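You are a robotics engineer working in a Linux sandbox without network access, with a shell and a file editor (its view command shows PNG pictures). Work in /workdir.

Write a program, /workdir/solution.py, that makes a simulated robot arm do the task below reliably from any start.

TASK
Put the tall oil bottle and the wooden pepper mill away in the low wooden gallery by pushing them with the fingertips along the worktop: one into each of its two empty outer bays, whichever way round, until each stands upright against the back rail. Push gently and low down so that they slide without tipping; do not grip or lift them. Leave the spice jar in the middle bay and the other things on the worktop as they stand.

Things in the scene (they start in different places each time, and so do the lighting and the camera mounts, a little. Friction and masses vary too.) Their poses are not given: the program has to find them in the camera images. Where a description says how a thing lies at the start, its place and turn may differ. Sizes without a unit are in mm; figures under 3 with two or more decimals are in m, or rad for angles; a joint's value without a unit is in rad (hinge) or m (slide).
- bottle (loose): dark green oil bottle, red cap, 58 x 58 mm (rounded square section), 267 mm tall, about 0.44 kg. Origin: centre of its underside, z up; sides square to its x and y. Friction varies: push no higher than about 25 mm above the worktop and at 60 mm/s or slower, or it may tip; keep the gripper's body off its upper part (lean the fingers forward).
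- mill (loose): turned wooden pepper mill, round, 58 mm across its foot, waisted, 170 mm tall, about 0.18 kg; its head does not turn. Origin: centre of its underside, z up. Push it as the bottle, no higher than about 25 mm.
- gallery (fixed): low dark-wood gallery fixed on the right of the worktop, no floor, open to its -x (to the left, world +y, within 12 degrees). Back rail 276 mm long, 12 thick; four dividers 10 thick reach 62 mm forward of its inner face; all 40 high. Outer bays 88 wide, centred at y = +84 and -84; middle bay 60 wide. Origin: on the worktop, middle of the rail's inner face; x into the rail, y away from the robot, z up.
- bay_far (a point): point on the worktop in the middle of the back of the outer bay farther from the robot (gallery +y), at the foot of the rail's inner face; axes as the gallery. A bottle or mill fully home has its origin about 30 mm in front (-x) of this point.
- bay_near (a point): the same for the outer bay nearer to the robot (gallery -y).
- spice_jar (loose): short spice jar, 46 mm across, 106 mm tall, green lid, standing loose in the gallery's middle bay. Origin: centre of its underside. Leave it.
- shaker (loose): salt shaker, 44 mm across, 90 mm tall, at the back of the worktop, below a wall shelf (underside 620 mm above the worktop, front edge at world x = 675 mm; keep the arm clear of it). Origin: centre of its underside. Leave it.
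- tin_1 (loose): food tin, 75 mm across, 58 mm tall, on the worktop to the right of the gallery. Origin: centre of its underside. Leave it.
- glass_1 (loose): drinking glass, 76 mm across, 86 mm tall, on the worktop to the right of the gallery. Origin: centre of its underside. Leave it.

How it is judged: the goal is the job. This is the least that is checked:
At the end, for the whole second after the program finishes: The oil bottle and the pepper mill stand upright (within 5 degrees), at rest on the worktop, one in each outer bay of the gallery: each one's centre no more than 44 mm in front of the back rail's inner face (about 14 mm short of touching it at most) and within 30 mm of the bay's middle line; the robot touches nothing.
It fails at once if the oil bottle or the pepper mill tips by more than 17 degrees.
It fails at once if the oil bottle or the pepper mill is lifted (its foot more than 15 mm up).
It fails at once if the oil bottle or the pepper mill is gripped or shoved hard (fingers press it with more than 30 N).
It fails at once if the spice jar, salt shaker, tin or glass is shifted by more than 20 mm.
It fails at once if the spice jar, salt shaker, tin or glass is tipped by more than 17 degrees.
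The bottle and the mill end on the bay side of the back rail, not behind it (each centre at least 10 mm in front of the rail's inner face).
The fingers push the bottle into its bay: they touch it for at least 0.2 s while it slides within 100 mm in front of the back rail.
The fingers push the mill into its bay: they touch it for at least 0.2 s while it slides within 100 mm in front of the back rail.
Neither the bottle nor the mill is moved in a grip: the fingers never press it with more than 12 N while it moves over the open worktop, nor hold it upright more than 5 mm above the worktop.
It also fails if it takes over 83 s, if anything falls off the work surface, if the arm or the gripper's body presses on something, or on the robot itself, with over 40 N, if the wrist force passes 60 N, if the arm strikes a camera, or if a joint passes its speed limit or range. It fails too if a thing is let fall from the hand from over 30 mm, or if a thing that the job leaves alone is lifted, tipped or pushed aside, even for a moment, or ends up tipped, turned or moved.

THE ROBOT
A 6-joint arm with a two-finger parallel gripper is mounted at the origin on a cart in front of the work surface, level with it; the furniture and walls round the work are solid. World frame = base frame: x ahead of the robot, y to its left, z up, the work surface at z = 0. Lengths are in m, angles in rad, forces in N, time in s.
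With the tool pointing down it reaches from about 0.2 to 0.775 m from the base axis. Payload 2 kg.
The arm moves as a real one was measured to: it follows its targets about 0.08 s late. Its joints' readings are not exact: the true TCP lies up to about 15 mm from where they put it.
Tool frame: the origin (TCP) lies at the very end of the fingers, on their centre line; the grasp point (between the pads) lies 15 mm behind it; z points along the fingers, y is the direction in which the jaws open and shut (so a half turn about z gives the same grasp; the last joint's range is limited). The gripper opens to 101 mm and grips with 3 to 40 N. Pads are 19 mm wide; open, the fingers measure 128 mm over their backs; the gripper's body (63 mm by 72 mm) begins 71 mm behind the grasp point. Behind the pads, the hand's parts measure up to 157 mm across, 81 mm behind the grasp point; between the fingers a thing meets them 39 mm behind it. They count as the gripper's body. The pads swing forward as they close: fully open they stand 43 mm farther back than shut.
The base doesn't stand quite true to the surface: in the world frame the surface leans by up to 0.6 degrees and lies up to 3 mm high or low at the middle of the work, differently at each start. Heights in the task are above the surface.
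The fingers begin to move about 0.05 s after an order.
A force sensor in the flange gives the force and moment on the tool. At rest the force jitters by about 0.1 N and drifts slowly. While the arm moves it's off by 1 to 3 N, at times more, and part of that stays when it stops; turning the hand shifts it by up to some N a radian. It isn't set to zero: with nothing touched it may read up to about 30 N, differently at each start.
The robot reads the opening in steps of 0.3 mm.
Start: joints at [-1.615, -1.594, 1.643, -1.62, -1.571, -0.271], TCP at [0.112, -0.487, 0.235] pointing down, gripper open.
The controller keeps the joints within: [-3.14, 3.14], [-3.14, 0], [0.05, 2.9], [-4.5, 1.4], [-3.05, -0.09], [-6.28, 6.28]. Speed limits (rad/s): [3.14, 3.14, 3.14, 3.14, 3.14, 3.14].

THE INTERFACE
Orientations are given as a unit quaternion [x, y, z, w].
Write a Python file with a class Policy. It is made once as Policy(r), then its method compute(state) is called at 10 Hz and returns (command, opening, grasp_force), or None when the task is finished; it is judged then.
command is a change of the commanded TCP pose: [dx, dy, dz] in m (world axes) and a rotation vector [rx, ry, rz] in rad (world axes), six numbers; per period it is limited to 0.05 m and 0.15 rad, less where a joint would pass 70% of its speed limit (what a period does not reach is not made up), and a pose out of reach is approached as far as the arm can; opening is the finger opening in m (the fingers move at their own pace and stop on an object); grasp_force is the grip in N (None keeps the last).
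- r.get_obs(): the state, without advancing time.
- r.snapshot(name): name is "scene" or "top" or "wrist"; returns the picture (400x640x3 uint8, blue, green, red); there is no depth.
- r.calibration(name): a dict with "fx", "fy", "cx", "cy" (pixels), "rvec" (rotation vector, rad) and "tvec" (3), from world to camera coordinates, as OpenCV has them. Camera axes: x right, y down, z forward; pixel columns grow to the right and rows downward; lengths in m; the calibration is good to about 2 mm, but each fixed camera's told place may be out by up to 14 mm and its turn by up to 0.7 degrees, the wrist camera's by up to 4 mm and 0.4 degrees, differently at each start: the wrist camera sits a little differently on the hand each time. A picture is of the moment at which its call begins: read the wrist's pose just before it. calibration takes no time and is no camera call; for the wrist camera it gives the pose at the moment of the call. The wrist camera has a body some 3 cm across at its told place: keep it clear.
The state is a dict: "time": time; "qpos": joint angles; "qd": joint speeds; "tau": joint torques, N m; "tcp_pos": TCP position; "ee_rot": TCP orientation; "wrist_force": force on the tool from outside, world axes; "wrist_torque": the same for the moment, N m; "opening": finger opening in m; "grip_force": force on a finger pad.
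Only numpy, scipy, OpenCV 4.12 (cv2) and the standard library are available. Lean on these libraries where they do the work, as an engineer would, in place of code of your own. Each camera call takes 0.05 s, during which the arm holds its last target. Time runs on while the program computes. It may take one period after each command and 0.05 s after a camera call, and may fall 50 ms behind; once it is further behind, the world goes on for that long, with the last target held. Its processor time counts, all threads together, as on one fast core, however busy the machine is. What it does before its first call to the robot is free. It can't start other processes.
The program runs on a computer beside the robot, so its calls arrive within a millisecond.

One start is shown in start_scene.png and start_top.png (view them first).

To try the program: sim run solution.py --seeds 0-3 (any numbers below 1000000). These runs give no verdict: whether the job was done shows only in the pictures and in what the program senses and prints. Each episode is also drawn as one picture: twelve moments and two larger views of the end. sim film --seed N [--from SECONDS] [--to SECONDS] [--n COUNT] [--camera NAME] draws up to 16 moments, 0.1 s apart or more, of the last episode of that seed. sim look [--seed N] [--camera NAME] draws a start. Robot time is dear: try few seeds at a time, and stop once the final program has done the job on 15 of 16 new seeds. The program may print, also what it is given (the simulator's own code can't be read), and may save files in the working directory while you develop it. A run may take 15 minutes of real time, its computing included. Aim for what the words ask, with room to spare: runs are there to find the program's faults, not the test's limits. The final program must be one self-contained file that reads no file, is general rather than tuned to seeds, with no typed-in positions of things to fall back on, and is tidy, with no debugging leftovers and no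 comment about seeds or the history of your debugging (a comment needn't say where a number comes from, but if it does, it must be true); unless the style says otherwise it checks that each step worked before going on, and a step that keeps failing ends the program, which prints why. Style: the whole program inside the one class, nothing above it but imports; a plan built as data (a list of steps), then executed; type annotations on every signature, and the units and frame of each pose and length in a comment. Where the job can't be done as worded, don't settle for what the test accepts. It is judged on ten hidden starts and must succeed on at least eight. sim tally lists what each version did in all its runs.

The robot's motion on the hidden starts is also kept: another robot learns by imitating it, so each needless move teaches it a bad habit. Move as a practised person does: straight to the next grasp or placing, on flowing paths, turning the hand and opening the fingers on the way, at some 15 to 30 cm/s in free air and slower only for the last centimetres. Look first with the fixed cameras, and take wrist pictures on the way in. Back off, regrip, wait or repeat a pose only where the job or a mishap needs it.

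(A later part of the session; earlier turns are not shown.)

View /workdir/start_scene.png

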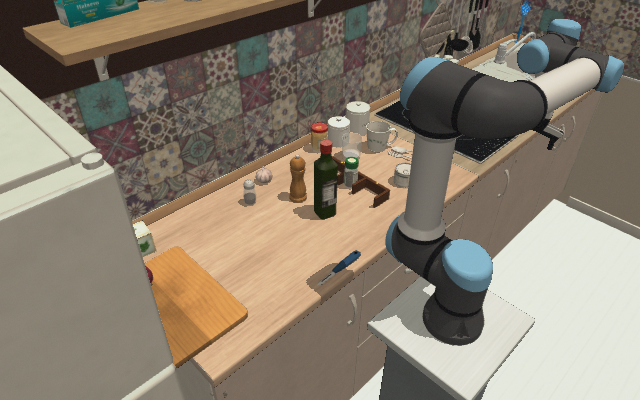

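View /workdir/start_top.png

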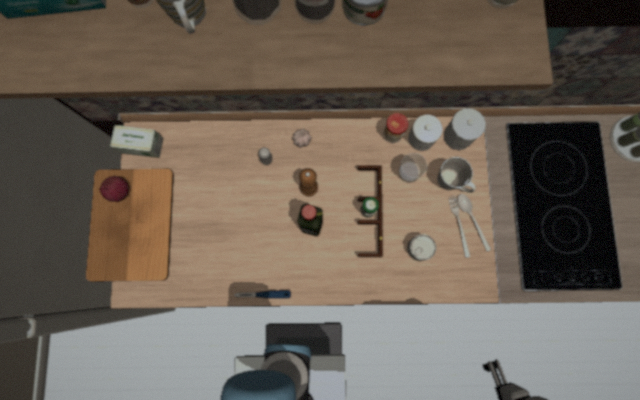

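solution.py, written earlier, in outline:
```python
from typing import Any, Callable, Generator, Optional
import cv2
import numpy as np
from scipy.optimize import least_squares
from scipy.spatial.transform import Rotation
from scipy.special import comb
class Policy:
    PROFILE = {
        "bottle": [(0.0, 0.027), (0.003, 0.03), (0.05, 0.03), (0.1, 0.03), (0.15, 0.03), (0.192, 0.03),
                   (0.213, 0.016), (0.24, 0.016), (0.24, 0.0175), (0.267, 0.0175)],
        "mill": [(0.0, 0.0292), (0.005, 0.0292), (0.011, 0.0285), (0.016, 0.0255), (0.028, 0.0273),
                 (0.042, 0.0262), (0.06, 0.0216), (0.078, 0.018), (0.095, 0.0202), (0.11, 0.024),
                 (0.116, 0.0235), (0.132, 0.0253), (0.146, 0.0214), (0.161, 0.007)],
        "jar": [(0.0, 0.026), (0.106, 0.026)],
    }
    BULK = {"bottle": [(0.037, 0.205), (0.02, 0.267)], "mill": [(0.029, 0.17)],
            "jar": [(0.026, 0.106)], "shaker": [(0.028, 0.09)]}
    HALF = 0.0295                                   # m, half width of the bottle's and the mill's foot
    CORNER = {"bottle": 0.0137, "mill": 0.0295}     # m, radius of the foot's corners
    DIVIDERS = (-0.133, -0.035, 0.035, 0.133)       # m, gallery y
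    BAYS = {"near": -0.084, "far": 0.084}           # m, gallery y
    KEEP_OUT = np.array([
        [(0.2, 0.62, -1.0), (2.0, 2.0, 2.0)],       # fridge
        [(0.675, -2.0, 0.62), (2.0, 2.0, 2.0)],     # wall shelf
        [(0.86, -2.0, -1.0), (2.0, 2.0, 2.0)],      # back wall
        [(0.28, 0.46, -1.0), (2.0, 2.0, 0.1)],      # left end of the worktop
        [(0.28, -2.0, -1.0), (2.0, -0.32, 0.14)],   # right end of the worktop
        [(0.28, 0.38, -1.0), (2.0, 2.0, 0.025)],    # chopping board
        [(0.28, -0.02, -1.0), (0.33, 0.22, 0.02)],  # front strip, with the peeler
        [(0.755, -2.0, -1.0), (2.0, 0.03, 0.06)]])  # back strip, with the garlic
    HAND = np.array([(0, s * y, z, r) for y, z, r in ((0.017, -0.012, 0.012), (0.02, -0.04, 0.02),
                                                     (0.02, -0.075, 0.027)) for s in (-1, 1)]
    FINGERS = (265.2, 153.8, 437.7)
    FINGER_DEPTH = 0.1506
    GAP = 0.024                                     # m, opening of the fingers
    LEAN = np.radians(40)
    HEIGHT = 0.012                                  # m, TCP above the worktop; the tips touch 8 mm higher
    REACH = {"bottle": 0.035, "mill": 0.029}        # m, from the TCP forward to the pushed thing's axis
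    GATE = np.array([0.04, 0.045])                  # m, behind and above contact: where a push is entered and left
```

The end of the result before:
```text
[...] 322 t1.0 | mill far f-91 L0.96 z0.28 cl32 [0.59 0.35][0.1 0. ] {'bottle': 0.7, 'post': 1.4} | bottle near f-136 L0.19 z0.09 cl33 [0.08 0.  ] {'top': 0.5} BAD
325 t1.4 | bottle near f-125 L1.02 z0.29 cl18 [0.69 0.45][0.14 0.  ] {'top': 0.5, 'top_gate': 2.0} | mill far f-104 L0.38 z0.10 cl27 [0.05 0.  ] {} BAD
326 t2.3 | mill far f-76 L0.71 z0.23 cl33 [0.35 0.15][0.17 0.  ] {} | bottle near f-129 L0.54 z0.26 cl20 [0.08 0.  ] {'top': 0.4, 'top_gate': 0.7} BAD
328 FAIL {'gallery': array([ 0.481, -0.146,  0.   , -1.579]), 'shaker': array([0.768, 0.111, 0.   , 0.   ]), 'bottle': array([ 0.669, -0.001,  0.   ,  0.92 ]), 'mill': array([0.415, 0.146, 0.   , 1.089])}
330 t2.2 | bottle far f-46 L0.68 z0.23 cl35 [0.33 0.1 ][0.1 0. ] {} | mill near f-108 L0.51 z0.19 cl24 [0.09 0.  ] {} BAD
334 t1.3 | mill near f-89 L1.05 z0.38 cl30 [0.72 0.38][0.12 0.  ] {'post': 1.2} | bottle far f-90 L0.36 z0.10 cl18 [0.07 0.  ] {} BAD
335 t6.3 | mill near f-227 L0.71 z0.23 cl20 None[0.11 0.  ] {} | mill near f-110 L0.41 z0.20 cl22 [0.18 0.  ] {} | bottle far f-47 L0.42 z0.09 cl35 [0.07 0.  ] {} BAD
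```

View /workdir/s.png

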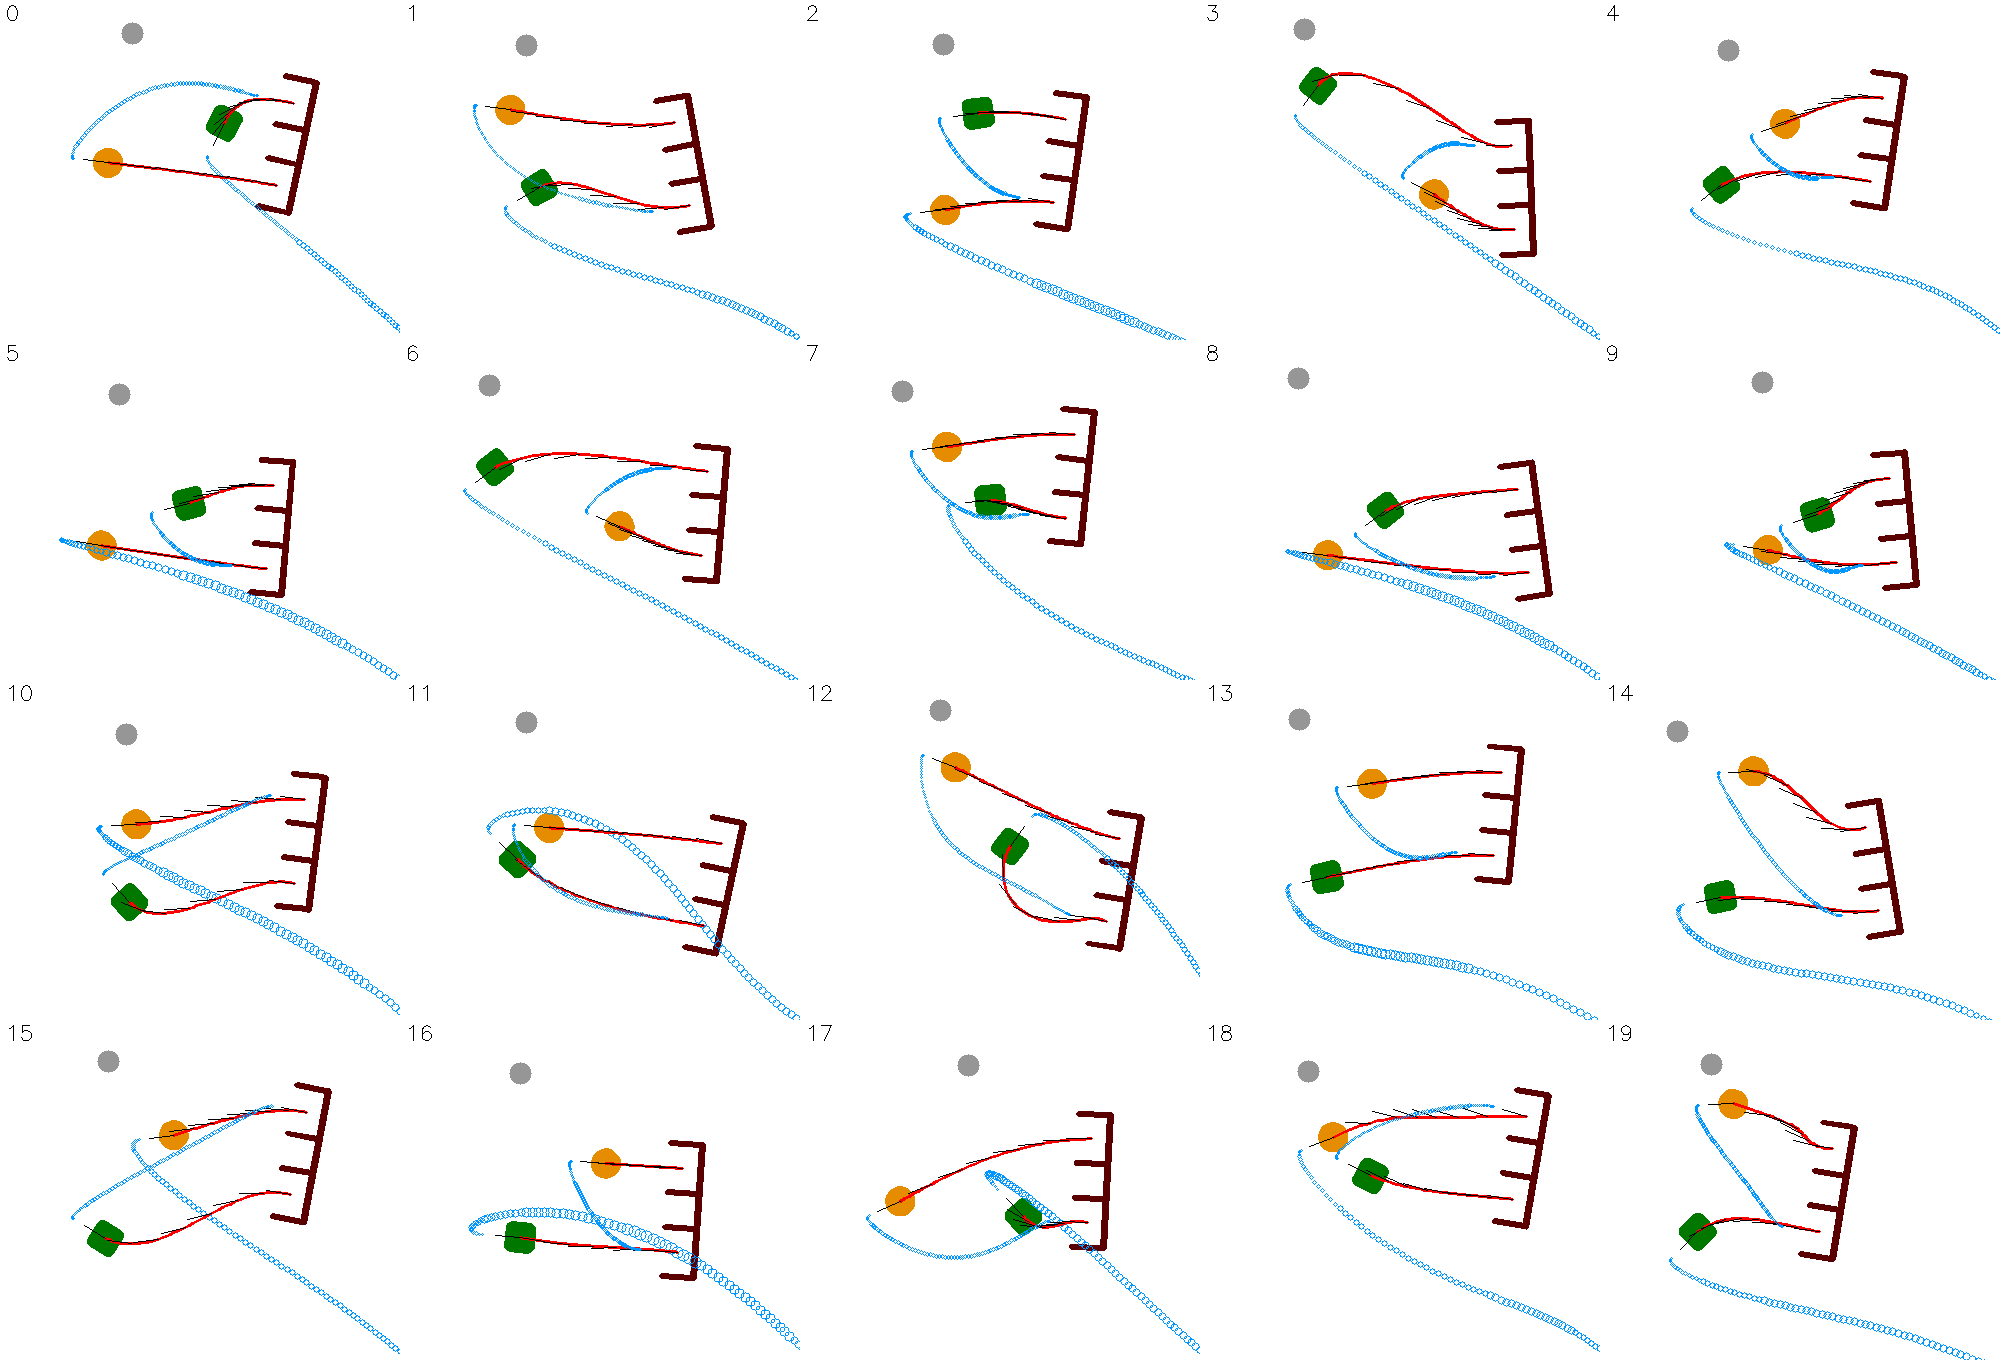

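```bash
cd /workdir; cat > wrap.txt <<'E'

import pickle, time, os
Base=Policy
class Policy(Base):
    def __init__(s,r):
        Base.__init__(s,r);s.L=[];s.M=[];s.tag=None;s.cur='';s.raw=[]
        for n in ('travel','close_in','push','back_off','check'):
            def mk(n,f):
                def g(step):
                    s.cur=n
                    if n in('travel','push'): print(f"{s.state['time']:.1f} {n}",{k:v for k,v in step['stroke'].items() if k!='shape'})
                    yield from f(step)
                return g
            setattr(s,n,mk(n,getattr(s,n)))
    def survey(s):
        Base.survey(s);np.set_printoptions(precision=1,suppress=True,linewidth=200)
        s.tag=int(abs(s.things['gallery'][0])*1e5)%10000;s.top={k:v.copy() for k,v in s.things.items()}
        print('tag',s.tag,'mount',s.mount*1000,{k:v*(1000,1000,1000,57.3) for k,v in s.things.items()})
    def fit(s,view,name,ev,guess,sigma,free,reaches):
        s.last=Base.fit(s,view,name,ev,guess,sigma,free,reaches);s.free=free;return s.last
    def measure(s,view,name,doubt,hd):
        g=s.things[name].copy();th={k:v.copy() for k,v in s.things.items()};ok=Base.measure(s,view,name,doubt,hd);p,a=s.last
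        k=(1000,1000,1000,57.3);rel=np.r_[s.to_local(p[:3],view['hand'][:4]),s.wrap(p[3]-view['hand'][3],np.pi/2)]
        print(f"  {s.state['time']:.1f} {s.cur} {name} a={a:.2f}",p*k,'d',(p-g)*k,'rel' ,rel*k if name!='gallery' else '')
        s.M.append((s.state['time'],name,{k:(v.astype('u1') if k=='image' else v) for k,v in view.items() if k!='log'},p,a,s.free,th,doubt,hd))
        return ok
    def compute(s,st):
        o=Base.compute(s,st);s.L.append((st,s.cur,s.target.copy()))
        if o is None: pickle.dump((s.L,s.M,s.top),open(f'd/run{s.tag}.pk','wb'))
        return o
E
cat > dev.sh <<'E'
cat solution.py wrap.txt > dev.py; sim run dev.py --seeds $1
E
cat > show.py <<'E'
import pickle,sys,cv2,numpy as np
from solution import Policy
np.set_printoptions(precision=1,suppress=True,linewidth=200)
P=Policy(None);L,M,top=pickle.load(open(f'd/run{sys.argv[1]}.pk','rb'));T=[]
for t,n,v,p,a,free,*_ in M:
    o=np.clip(v['image']*1.4,0,255).astype('u1');pts,_=P.outline(v,n,p,free)
    for u in P.project(v,pts): cv2.circle(o,tuple(np.round(u).astype(int)),1,(0,255,0),-1)
    cv2.putText(o,f'{t:.1f} {n} {a:.2f}',(5,390),0,.9,(0,255,255),2);T.append(cv2.resize(o,None,fx=.62,fy=.62,interpolation=cv2.INTER_AREA))
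while len(T)%5:T.append(T[0]*0)
cv2.imwrite('s.png',np.vstack([np.hstack(T[i:i+5]) for i in range(0,len(T),5)]))
try:
    import matplotlib;matplotlib.use('Agg');import matplotlib.pyplot as pl
    t=np.array([l[0]['time'] for l in L]);F=np.array([l[0]['wrist_force'] for l in L]);X=np.array([l[0]['tcp_pos'] for l in L])
    f,a=pl.subplots(3,figsize=(16,9));a[0].plot(t,F-F[0],'.-');a[1].plot(t[1:],np.linalg.norm(np.diff(X,axis=0),axis=1)/np.diff(t),'.-');a[2].plot(t[1:],np.diff(t),'.');pl.savefig('t.png')
except ImportError: print('no mpl')
E
bash dev.sh 1
```

```text
seed 1: ran (27.16 s, 0.66 s of it while the program computed)
  peaks (forces smoothed over 0.04 s; joint_speed as a share of its limit): {'wrist_N': 18.56, 'joint_speed': 0.43}
  printed:
    tag 483 mount [-2.7  1.  -0.1] {'gallery': array([ 504.8, -193.7,   -0. ,  -80.1]), 'bottle': array([457.6, 118.2,  -0. ,  34.5]), 'mill': array([611.2, 174.2,   0. ,   3.4]), 'shaker': array([738., 141.,   0.,   0.])}
    0.0 travel {'thing': 'bottle', 'bay': 'near', 'face': np.float64(-0.9685687179574707), 'final': True}
      2.2 travel gallery a=0.92 [ 526.1 -214.4   10.   -79.8] d [ 21.3 -20.7  10.    0.3] rel 
      3.4 travel bottle a=0.73 [469.9 107.   23.7  26. ] d [-8.9  9.6 13.7 -8.5] rel [  46.8   87.8 -112.9  -11.7]
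      3.9 close_in bottle a=0.81 [470.5 111.   14.2  27.6] d [ 0.6  4.  -9.4  1.5] rel [ 73.7   4.7 -74.8   0.5]
    5.0 push {'thing': 'bottle', 'bay': 'near', 'face': np.float64(-0.9685687179574707), 'final': True}
      5.5 push bottle a=0.75 [475.2  97.6  14.  -68.9] d [ 0.1  2.4 -0.   0.2] rel [ 32.8   1.  -12.    0.2]
      6.3 push bottle a=0.72 [479.   58.2  13.5 -81.8] d [ 0.  -0.1 -0.   0.2] rel [ 32.8   1.  -12.1   0.2]
      7.8 push bottle a=0.71 [467.4 -11.4  12.6 -93.7] d [-0.4 -0.2 -0.   0.1] rel [ 33.1   0.6 -12.1   0.1]
      9.2 push bottle a=0.83 [447.5 -78.4  11.7 -93.3] d [ 0.  -0.4 -0.  -0.5] rel [ 33.4   0.7 -12.1  -0.5]
      10.3 push gallery a=0.95 [ 524.9 -210.     7.9  -79.3] d [-1.3  4.5 -2.1  0.5] rel 
      10.3 push bottle a=0.89 [ 436.4 -126.    11.1  -87.8] d [ 0.1 -0.3 -0.  -0.3] rel [ 33.7   0.8 -12.1  -0.3]
      11.2 push gallery a=0.93 [ 525.4 -211.     7.1  -80. ] d [ 0.5 -1.1 -0.8 -0.7] rel 
      11.2 push bottle a=0.93 [ 433.8 -168.3    8.6  -82.2] d [ 0.7 -0.6 -0.  -0.1] rel [ 34.4   1.4 -12.6  -0.1]
      13.5 check bottle a=0.94 [ 438.1 -197.1    8.1  -80.3] d [0.1 1.  1.  0.1] rel [ 62.7   1.8 -38.    0.1]
      13.5 check gallery a=0.99 [ 525.8 -210.9    7.8  -80.1] d [ 0.4  0.2 -2.3 -0.1] rel 
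    the bottle stands -0.8 mm off the rail and -0.0 mm off the middle of its bay
    13.5 travel {'thing': 'mill', 'bay': 'far', 'face': np.float64(-1.71721610704962), 'final': True}
      15.5 close_in mill a=0.91 [623.5 161.9   7.4   3.4] d [ -0.   -1.2 -16.2  -0. ] rel [ 72.8   6.6 -84.5  13.1]
    16.7 push {'thing': 'mill', 'bay': 'far', 'face': np.float64(-1.71721610704962), 'final': True}
      17.2 push mill a=0.82 [620.2 140.3   7.4 -97.3] d [ 0.6 -1.  -0.  -0. ] rel [ 30.    0.7 -12.   -0. ]
      18.2 push mill a=0.78 [612.3  96.6   7.5 -95.9] d [ 0.  -0.1 -0.  -0. ] rel [ 30.1   0.7 -12.   -0. ]
      19.6 push mill a=0.75 [603.   27.7   7.6 -92.9] d [ 0.  -0.1 -0.   0. ] rel [ 30.2   0.7 -12.    0. ]
      21.1 push mill a=0.78 [598.2 -41.6   7.6 -89.1] d [ 0.   0.1 -0.   0. ] rel [ 30.1   0.8 -12.    0. ]
      22.1 push gallery a=0.97 [ 524.2 -209.6    2.9  -80.2] d [-1.7  1.3 -5.  -0.1] rel 
      22.1 push mill a=0.71 [598.1 -91.    7.7 -85.9] d [-0.1  0.4 -0.   0. ] rel [ 29.7   0.7 -12.    0. ]
      23.1 push gallery a=0.92 [ 525.1 -209.9    5.2  -79.9] d [ 0.9 -0.3  2.3  0.3] rel 
      23.1 push mill a=0.48 [ 599.4 -136.7    3.4  -82.9] d [-0.2 -1.3  0.   0. ] rel [ 31.    0.4 -13.2   0. ]
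      25.7 check mill a=0.73 [ 603.6 -166.4    7.3  -80.4] d [0.6 1.9 2.1 0. ] rel [ 68.2   1.2 -54.6   0. ]
      25.7 check gallery a=0.97 [ 525.6 -209.3    5.7  -80. ] d [ 0.6  0.6  0.5 -0.1] rel 
    the mill stands -0.9 mm off the rail and 0.3 mm off the middle of its bay
    done: the bottle is in the near bay, the mill is in the far bay
seed 1 drawn, picture: /workdir/pics/film_5_1.png
1 run
```

View /workdir/pics/film_5_1.png

```bash
cd /workdir; python3 show.py 483; cat > f.py <<'E'
import pickle,sys,numpy as np
np.set_printoptions(precision=1,suppress=True,linewidth=200)
L,M,top=pickle.load(open(f'd/run{sys.argv[1]}.pk','rb'))
for a,b in zip(L,L[1:]):
    if float(sys.argv[2])<b[0]['time']<float(sys.argv[3]): print(round(b[0]['time'],2),a[1],b[0]['wrist_force']-L[0][0]['wrist_force'],round(1000*np.linalg.norm(b[0]['tcp_pos']-a[0]['tcp_pos']),1),b[0]['tcp_pos']*1000,b[0]['opening'],round(b[0]['grip_force'],1))
E
python3 f.py 483 0 6; python3 f.py 483 11.5 14;python3 f.py 483 23.5 26
```

View /workdir/s.png

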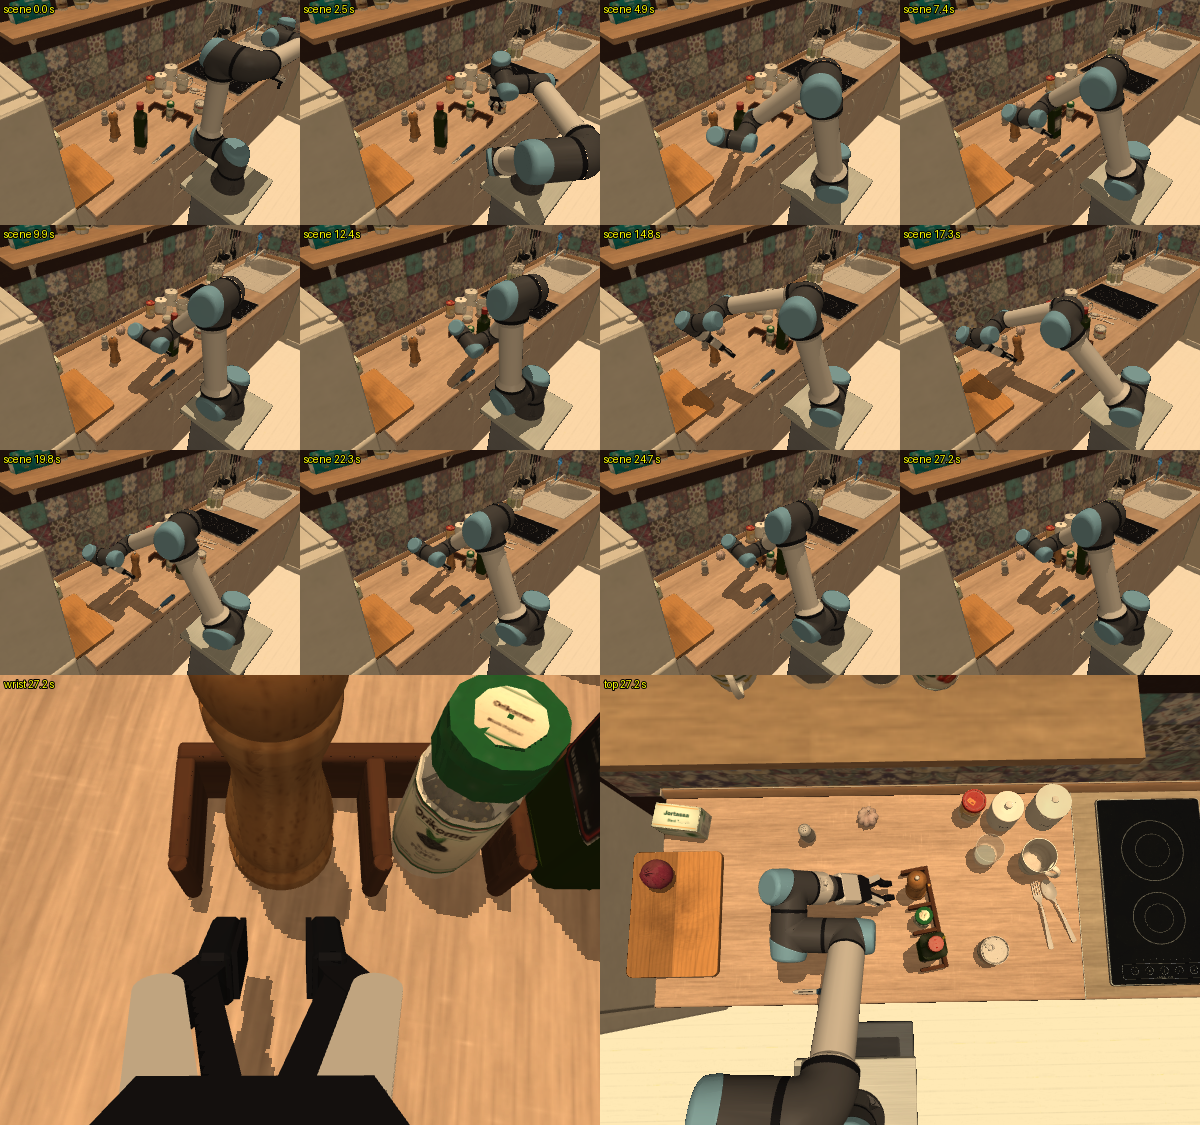

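```text
no mpl
0.72 travel [-0.5 -0.5 -1.3] 0.9 [ 112.9 -486.5  235. ] 0.09801 0.0
0.82 travel [-0.3  0.1 -0.3] 4.1 [ 115.3 -483.1  234.9] 0.09009 0.0
0.93 travel [-0.9  0.4 -0.4] 9.0 [ 120.5 -475.8  234.8] 0.07854 0.0
1.02 travel [-0.7 -0.3  0.3] 14.0 [ 128.5 -464.4  234.8] 0.06435 0.0
1.12 travel [ 0.1  0.2 -0.1] 19.0 [ 139.4 -448.8  234.8] 0.04719 0.0
1.23 travel [-0.9  0.3  0.6] 23.8 [ 153.  -429.3  234.7] 0.03234 0.0
1.32 travel [0.5 1.1 1.2] 27.2 [ 168.4 -406.9  234.4] 0.02409 0.0
1.43 travel [2.  2.1 0.2] 27.9 [ 183.9 -383.7  233.9] 0.02409 0.0
1.52 travel [0.7 1.5 1.3] 27.9 [ 199.2 -360.3  233.2] 0.02409 0.0
1.62 travel [-0.3  2.2  0.6] 28.0 [ 214.  -336.7  232.1] 0.02409 0.0
1.73 travel [-0.5  1.6  1.1] 27.9 [ 228.3 -312.8  230.8] 0.02409 0.0
1.82 travel [0.6 2.7 2.5] 27.9 [ 242.  -288.5  228.9] 0.02409 0.0
1.93 travel [1.4 2.3 2. ] 27.9 [ 254.7 -263.7  226.6] 0.02409 0.0
2.02 travel [0.5 2.3 1.1] 27.9 [ 266.5 -238.6  223.7] 0.02409 0.0
2.12 travel [-0.1  3.7  1.7] 27.9 [ 276.9 -212.9  220. ] 0.02409 0.0
2.23 travel [2.6 4.1 1.6] 27.9 [ 285.9 -186.9  215.6] 0.02409 0.0
2.38 travel [0.3 2.4 2.7] 29.2 [ 294.5 -159.4  210.6] 0.02409 0.0
2.48 travel [0.8 2.9 1.2] 25.6 [ 302.3 -135.6  205.6] 0.02409 0.0
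2.58 travel [0.6 4.6 1.3] 27.2 [ 309.3 -110.   199.7] 0.02409 0.0
2.67 travel [1.3 3.4 2.6] 27.3 [315.6 -84.2 193.3] 0.02409 0.0
2.77 travel [-0.3  3.6  3. ] 27.3 [321.6 -58.5 186.3] 0.02409 0.0
2.88 travel [0.3 4.7 1.6] 27.4 [327.7 -32.9 178.9] 0.02409 0.0
2.98 travel [-0.9  3.9  1.4] 27.5 [334.4  -7.4 171.2] 0.02409 0.0
3.08 travel [-0.3  3.4  1.5] 27.5 [341.9  17.9 163.2] 0.02409 0.0
3.17 travel [0.4 3.6 2.3] 27.6 [350.6  42.7 154.8] 0.02409 0.0
3.27 travel [0.8 4.7 1.5] 27.6 [360.5  66.9 146. ] 0.02409 0.0
3.38 travel [-0.5  4.1  1.8] 27.6 [371.9  90.3 136.6] 0.02409 0.0
3.52 travel [-2.5  2.9  2.4] 29.9 [385.1 115.2 126.6] 0.02409 0.0
3.62 travel [-0.1  4.4  1. ] 27.5 [399.2 137.7 119.6] 0.02409 0.0
3.73 travel [0.6 6.2 1.3] 25.9 [413.2 157.3 110.1] 0.02409 0.0
3.83 travel [-0.   5.4  1.4] 19.9 [424.7 169.7  99.6] 0.02409 0.0
3.92 travel [-0.6  5.5  1.7] 14.2 [432.7 174.5  89. ] 0.02409 0.0
4.08 close_in [-0.6  6.1  2.4] 11.6 [437.4 173.7  78.4] 0.02409 0.0
4.17 close_in [-0.4  5.   2.8] 9.8 [439.2 170.5  69.3] 0.02409 0.0
4.28 close_in [-0.2  5.3  2.3] 10.4 [441.1 166.9  59.8] 0.02409 0.0
4.38 close_in [-0.4  5.1  2.8] 9.2 [443.  163.2  51.5] 0.02409 0.0
4.47 close_in [-0.7  4.7  2.6] 8.0 [444.8 159.7  44.5] 0.02409 0.0
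4.58 close_in [0.4 5.2 2.9] 6.8 [446.6 156.4  38.8] 0.02409 0.0
4.67 close_in [-0.7  4.7  2.1] 5.7 [448.3 153.2  34.4] 0.02409 0.0
4.78 close_in [-0.5  5.5  3.1] 4.7 [449.8 150.3  31.1] 0.02409 0.0
4.88 close_in [-0.2  5.1  3. ] 3.7 [451.2 147.7  28.9] 0.02409 0.0
4.97 close_in [-0.7  4.6  2.6] 3.1 [452.6 145.3  27.4] 0.02409 0.0
5.08 push [-1.2  5.3  2.2] 3.0 [453.9 142.7  26.5] 0.02409 0.0
5.17 push [-1.2  5.   2.6] 3.6 [455.7 139.6  26.1] 0.02409 0.0
5.28 push [-0.6  6.6  2.3] 4.4 [458.2 136.   26.1] 0.02409 0.8
5.38 push [-1.3  6.   1.6] 4.6 [460.5 132.   26. ] 0.02409 0.7
5.47 push [-1.2  6.2  2.1] 4.6 [462.6 127.9  26. ] 0.02409 0.7
5.62 push [-1.9  6.8  2.7] 5.0 [464.7 123.4  25.9] 0.02409 0.8
5.72 push [-1.   6.3  2.5] 4.6 [466.3 119.1  25.9] 0.02409 0.7
5.83 push [-0.9  5.8  2.5] 4.9 [468.  114.4  25.8] 0.02409 0.7
5.92 push [-1.5  6.9  2.1] 4.9 [469.4 109.7  25.8] 0.02409 0.7
11.57 push [-0.7  5.9  3.6] 3.9 [ 428.2 -147.6   20.4] 0.02409 0.8
11.68 push [-0.9  5.3  3.6] 3.1 [ 428.5 -150.7   20.2] 0.02409 0.9
11.78 push [-0.9  6.2  3.5] 2.4 [ 428.8 -153.1   20. ] 0.02409 0.9
11.88 push [-1.1  5.5  4. ] 1.9 [ 429.  -155.    19.9] 0.02409 0.9
11.97 push [-0.9  5.4  4. ] 1.5 [ 429.3 -156.4   19.8] 0.02409 0.9
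12.07 push [-0.7  5.7  3.9] 1.2 [ 429.5 -157.6   19.7] 0.02409 0.9
12.18 push [-1.1  5.8  3.9] 1.0 [ 429.6 -158.6   19.7] 0.02409 0.9
12.28 push [-1.   5.9  4.1] 0.8 [ 429.8 -159.4   19.6] 0.02409 0.9
12.38 push [-1.2  5.6  4.1] 0.8 [ 429.9 -160.1   19.5] 0.02409 0.9
12.47 push [-1.2  6.   4.7] 0.7 [ 430.1 -160.9   19.5] 0.02409 0.9
12.57 push [-1.2  6.4  5.1] 0.8 [ 430.2 -161.6   19.5] 0.02409 0.9
12.68 push [-0.9  6.6  5.1] 0.8 [ 430.4 -162.4   19.4] 0.02409 0.9
12.78 push [-1.5  6.4  4.5] 0.8 [ 430.5 -163.1   19.4] 0.02409 0.9
12.88 push [-1.   6.6  4.3] 0.8 [ 430.7 -163.9   19.3] 0.02409 0.9
12.97 push [-6.2 17.5 12. ] 0.6 [ 430.8 -164.4   19.2] 0.02409 7.0
13.07 back_off [-1.5  6.2  4.2] 0.5 [ 430.7 -164.    19.3] 0.02409 0.8
13.18 back_off [-0.8  4.1  2.3] 3.8 [ 429.9 -160.4   20.3] 0.02409 0.0
13.28 back_off [0.1 4.3 1.7] 8.7 [ 428.6 -153.    24.7] 0.02409 0.0
13.38 back_off [-0.4  4.7  2. ] 13.0 [ 427.2 -144.    33.9] 0.02409 0.0
13.47 back_off [-1.2  3.8  2.2] 14.9 [ 425.9 -135.6   46.1] 0.02409 0.0
13.62 travel [-0.1  3.7  1.2] 15.4 [ 424.6 -128.    59.5] 0.02409 0.0
13.72 travel [-0.9  3.7  1. ] 13.3 [ 424.1 -120.8   70.7] 0.02409 0.0
13.82 travel [-0.   3.5  0.6] 17.5 [ 424.9 -108.    82.7] 0.02409 0.0
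13.93 travel [-0.8  3.5  2.2] 22.5 [427.7 -88.2  92.9] 0.02409 0.0
23.52 push [-0.6  5.   2.4] 3.3 [ 596.  -122.9   16.7] 0.02409 0.3
23.62 push [-0.6  4.3  2.7] 2.5 [ 596.2 -125.4   16.8] 0.02409 0.3
23.73 push [-1.   4.7  2. ] 2.0 [ 596.3 -127.3   16.8] 0.02409 0.3
23.82 push [0.5 4.1 2.4] 1.5 [ 596.4 -128.8   16.8] 0.02409 0.3
23.93 push [-0.5  4.6  2.1] 1.2 [ 596.5 -130.1   16.9] 0.02409 0.3
24.02 push [-0.5  5.3  2. ] 1.0 [ 596.6 -131.1   16.9] 0.02409 0.2
24.12 push [-0.7  4.3  2.3] 0.9 [ 596.7 -132.    16.9] 0.02409 0.2
24.23 push [-0.9  5.1  2.4] 0.8 [ 596.7 -132.7   16.9] 0.02409 0.2
24.32 push [-0.7  5.1  2.6] 0.8 [ 596.8 -133.5   17. ] 0.02409 0.2
24.43 push [-0.6  4.8  1.9] 0.8 [ 596.8 -134.3   17. ] 0.02409 0.2
24.52 push [-0.3  5.1  1.6] 0.8 [ 596.9 -135.    17. ] 0.02409 0.2
24.62 push [-0.8  5.3  1.7] 0.8 [ 597.  -135.8   17. ] 0.02409 0.2
24.73 push [-0.5  5.2  2.5] 0.8 [ 597.1 -136.6   17. ] 0.02409 0.2
24.82 push [-0.7  5.5  1.9] 0.8 [ 597.2 -137.3   17. ] 0.02409 0.4
24.93 push [-1.4  8.3  2.6] 0.6 [ 597.4 -137.9   17. ] 0.02409 1.8
25.02 back_off [-0.1  5.3  2.2] 0.4 [ 597.3 -137.4   17.1] 0.02409 0.6
25.12 back_off [-0.1  3.9  2.3] 3.8 [ 596.6 -134.    18.2] 0.02409 0.0
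25.23 back_off [-0.8  3.8  1.6] 8.8 [ 595.2 -126.5   22.6] 0.02409 0.0
25.32 back_off [0.  3.9 2.3] 13.0 [ 593.8 -117.4   31.8] 0.02409 0.0
25.43 back_off [-1.2  4.5  2.8] 14.4 [ 592.6 -109.3   43.6] 0.02409 0.0
25.52 back_off [-0.3  3.8  2. ] 11.9 [ 591.7 -103.4   54. ] 0.02409 0.0
25.62 back_off [-0.3  3.8  2.3] 6.8 [ 591.2 -100.4   60. ] 0.02409 0.0
25.73 back_off [0.1 4.4 2.4] 2.1 [591.  -99.4  61.9] 0.02409 0.0
```

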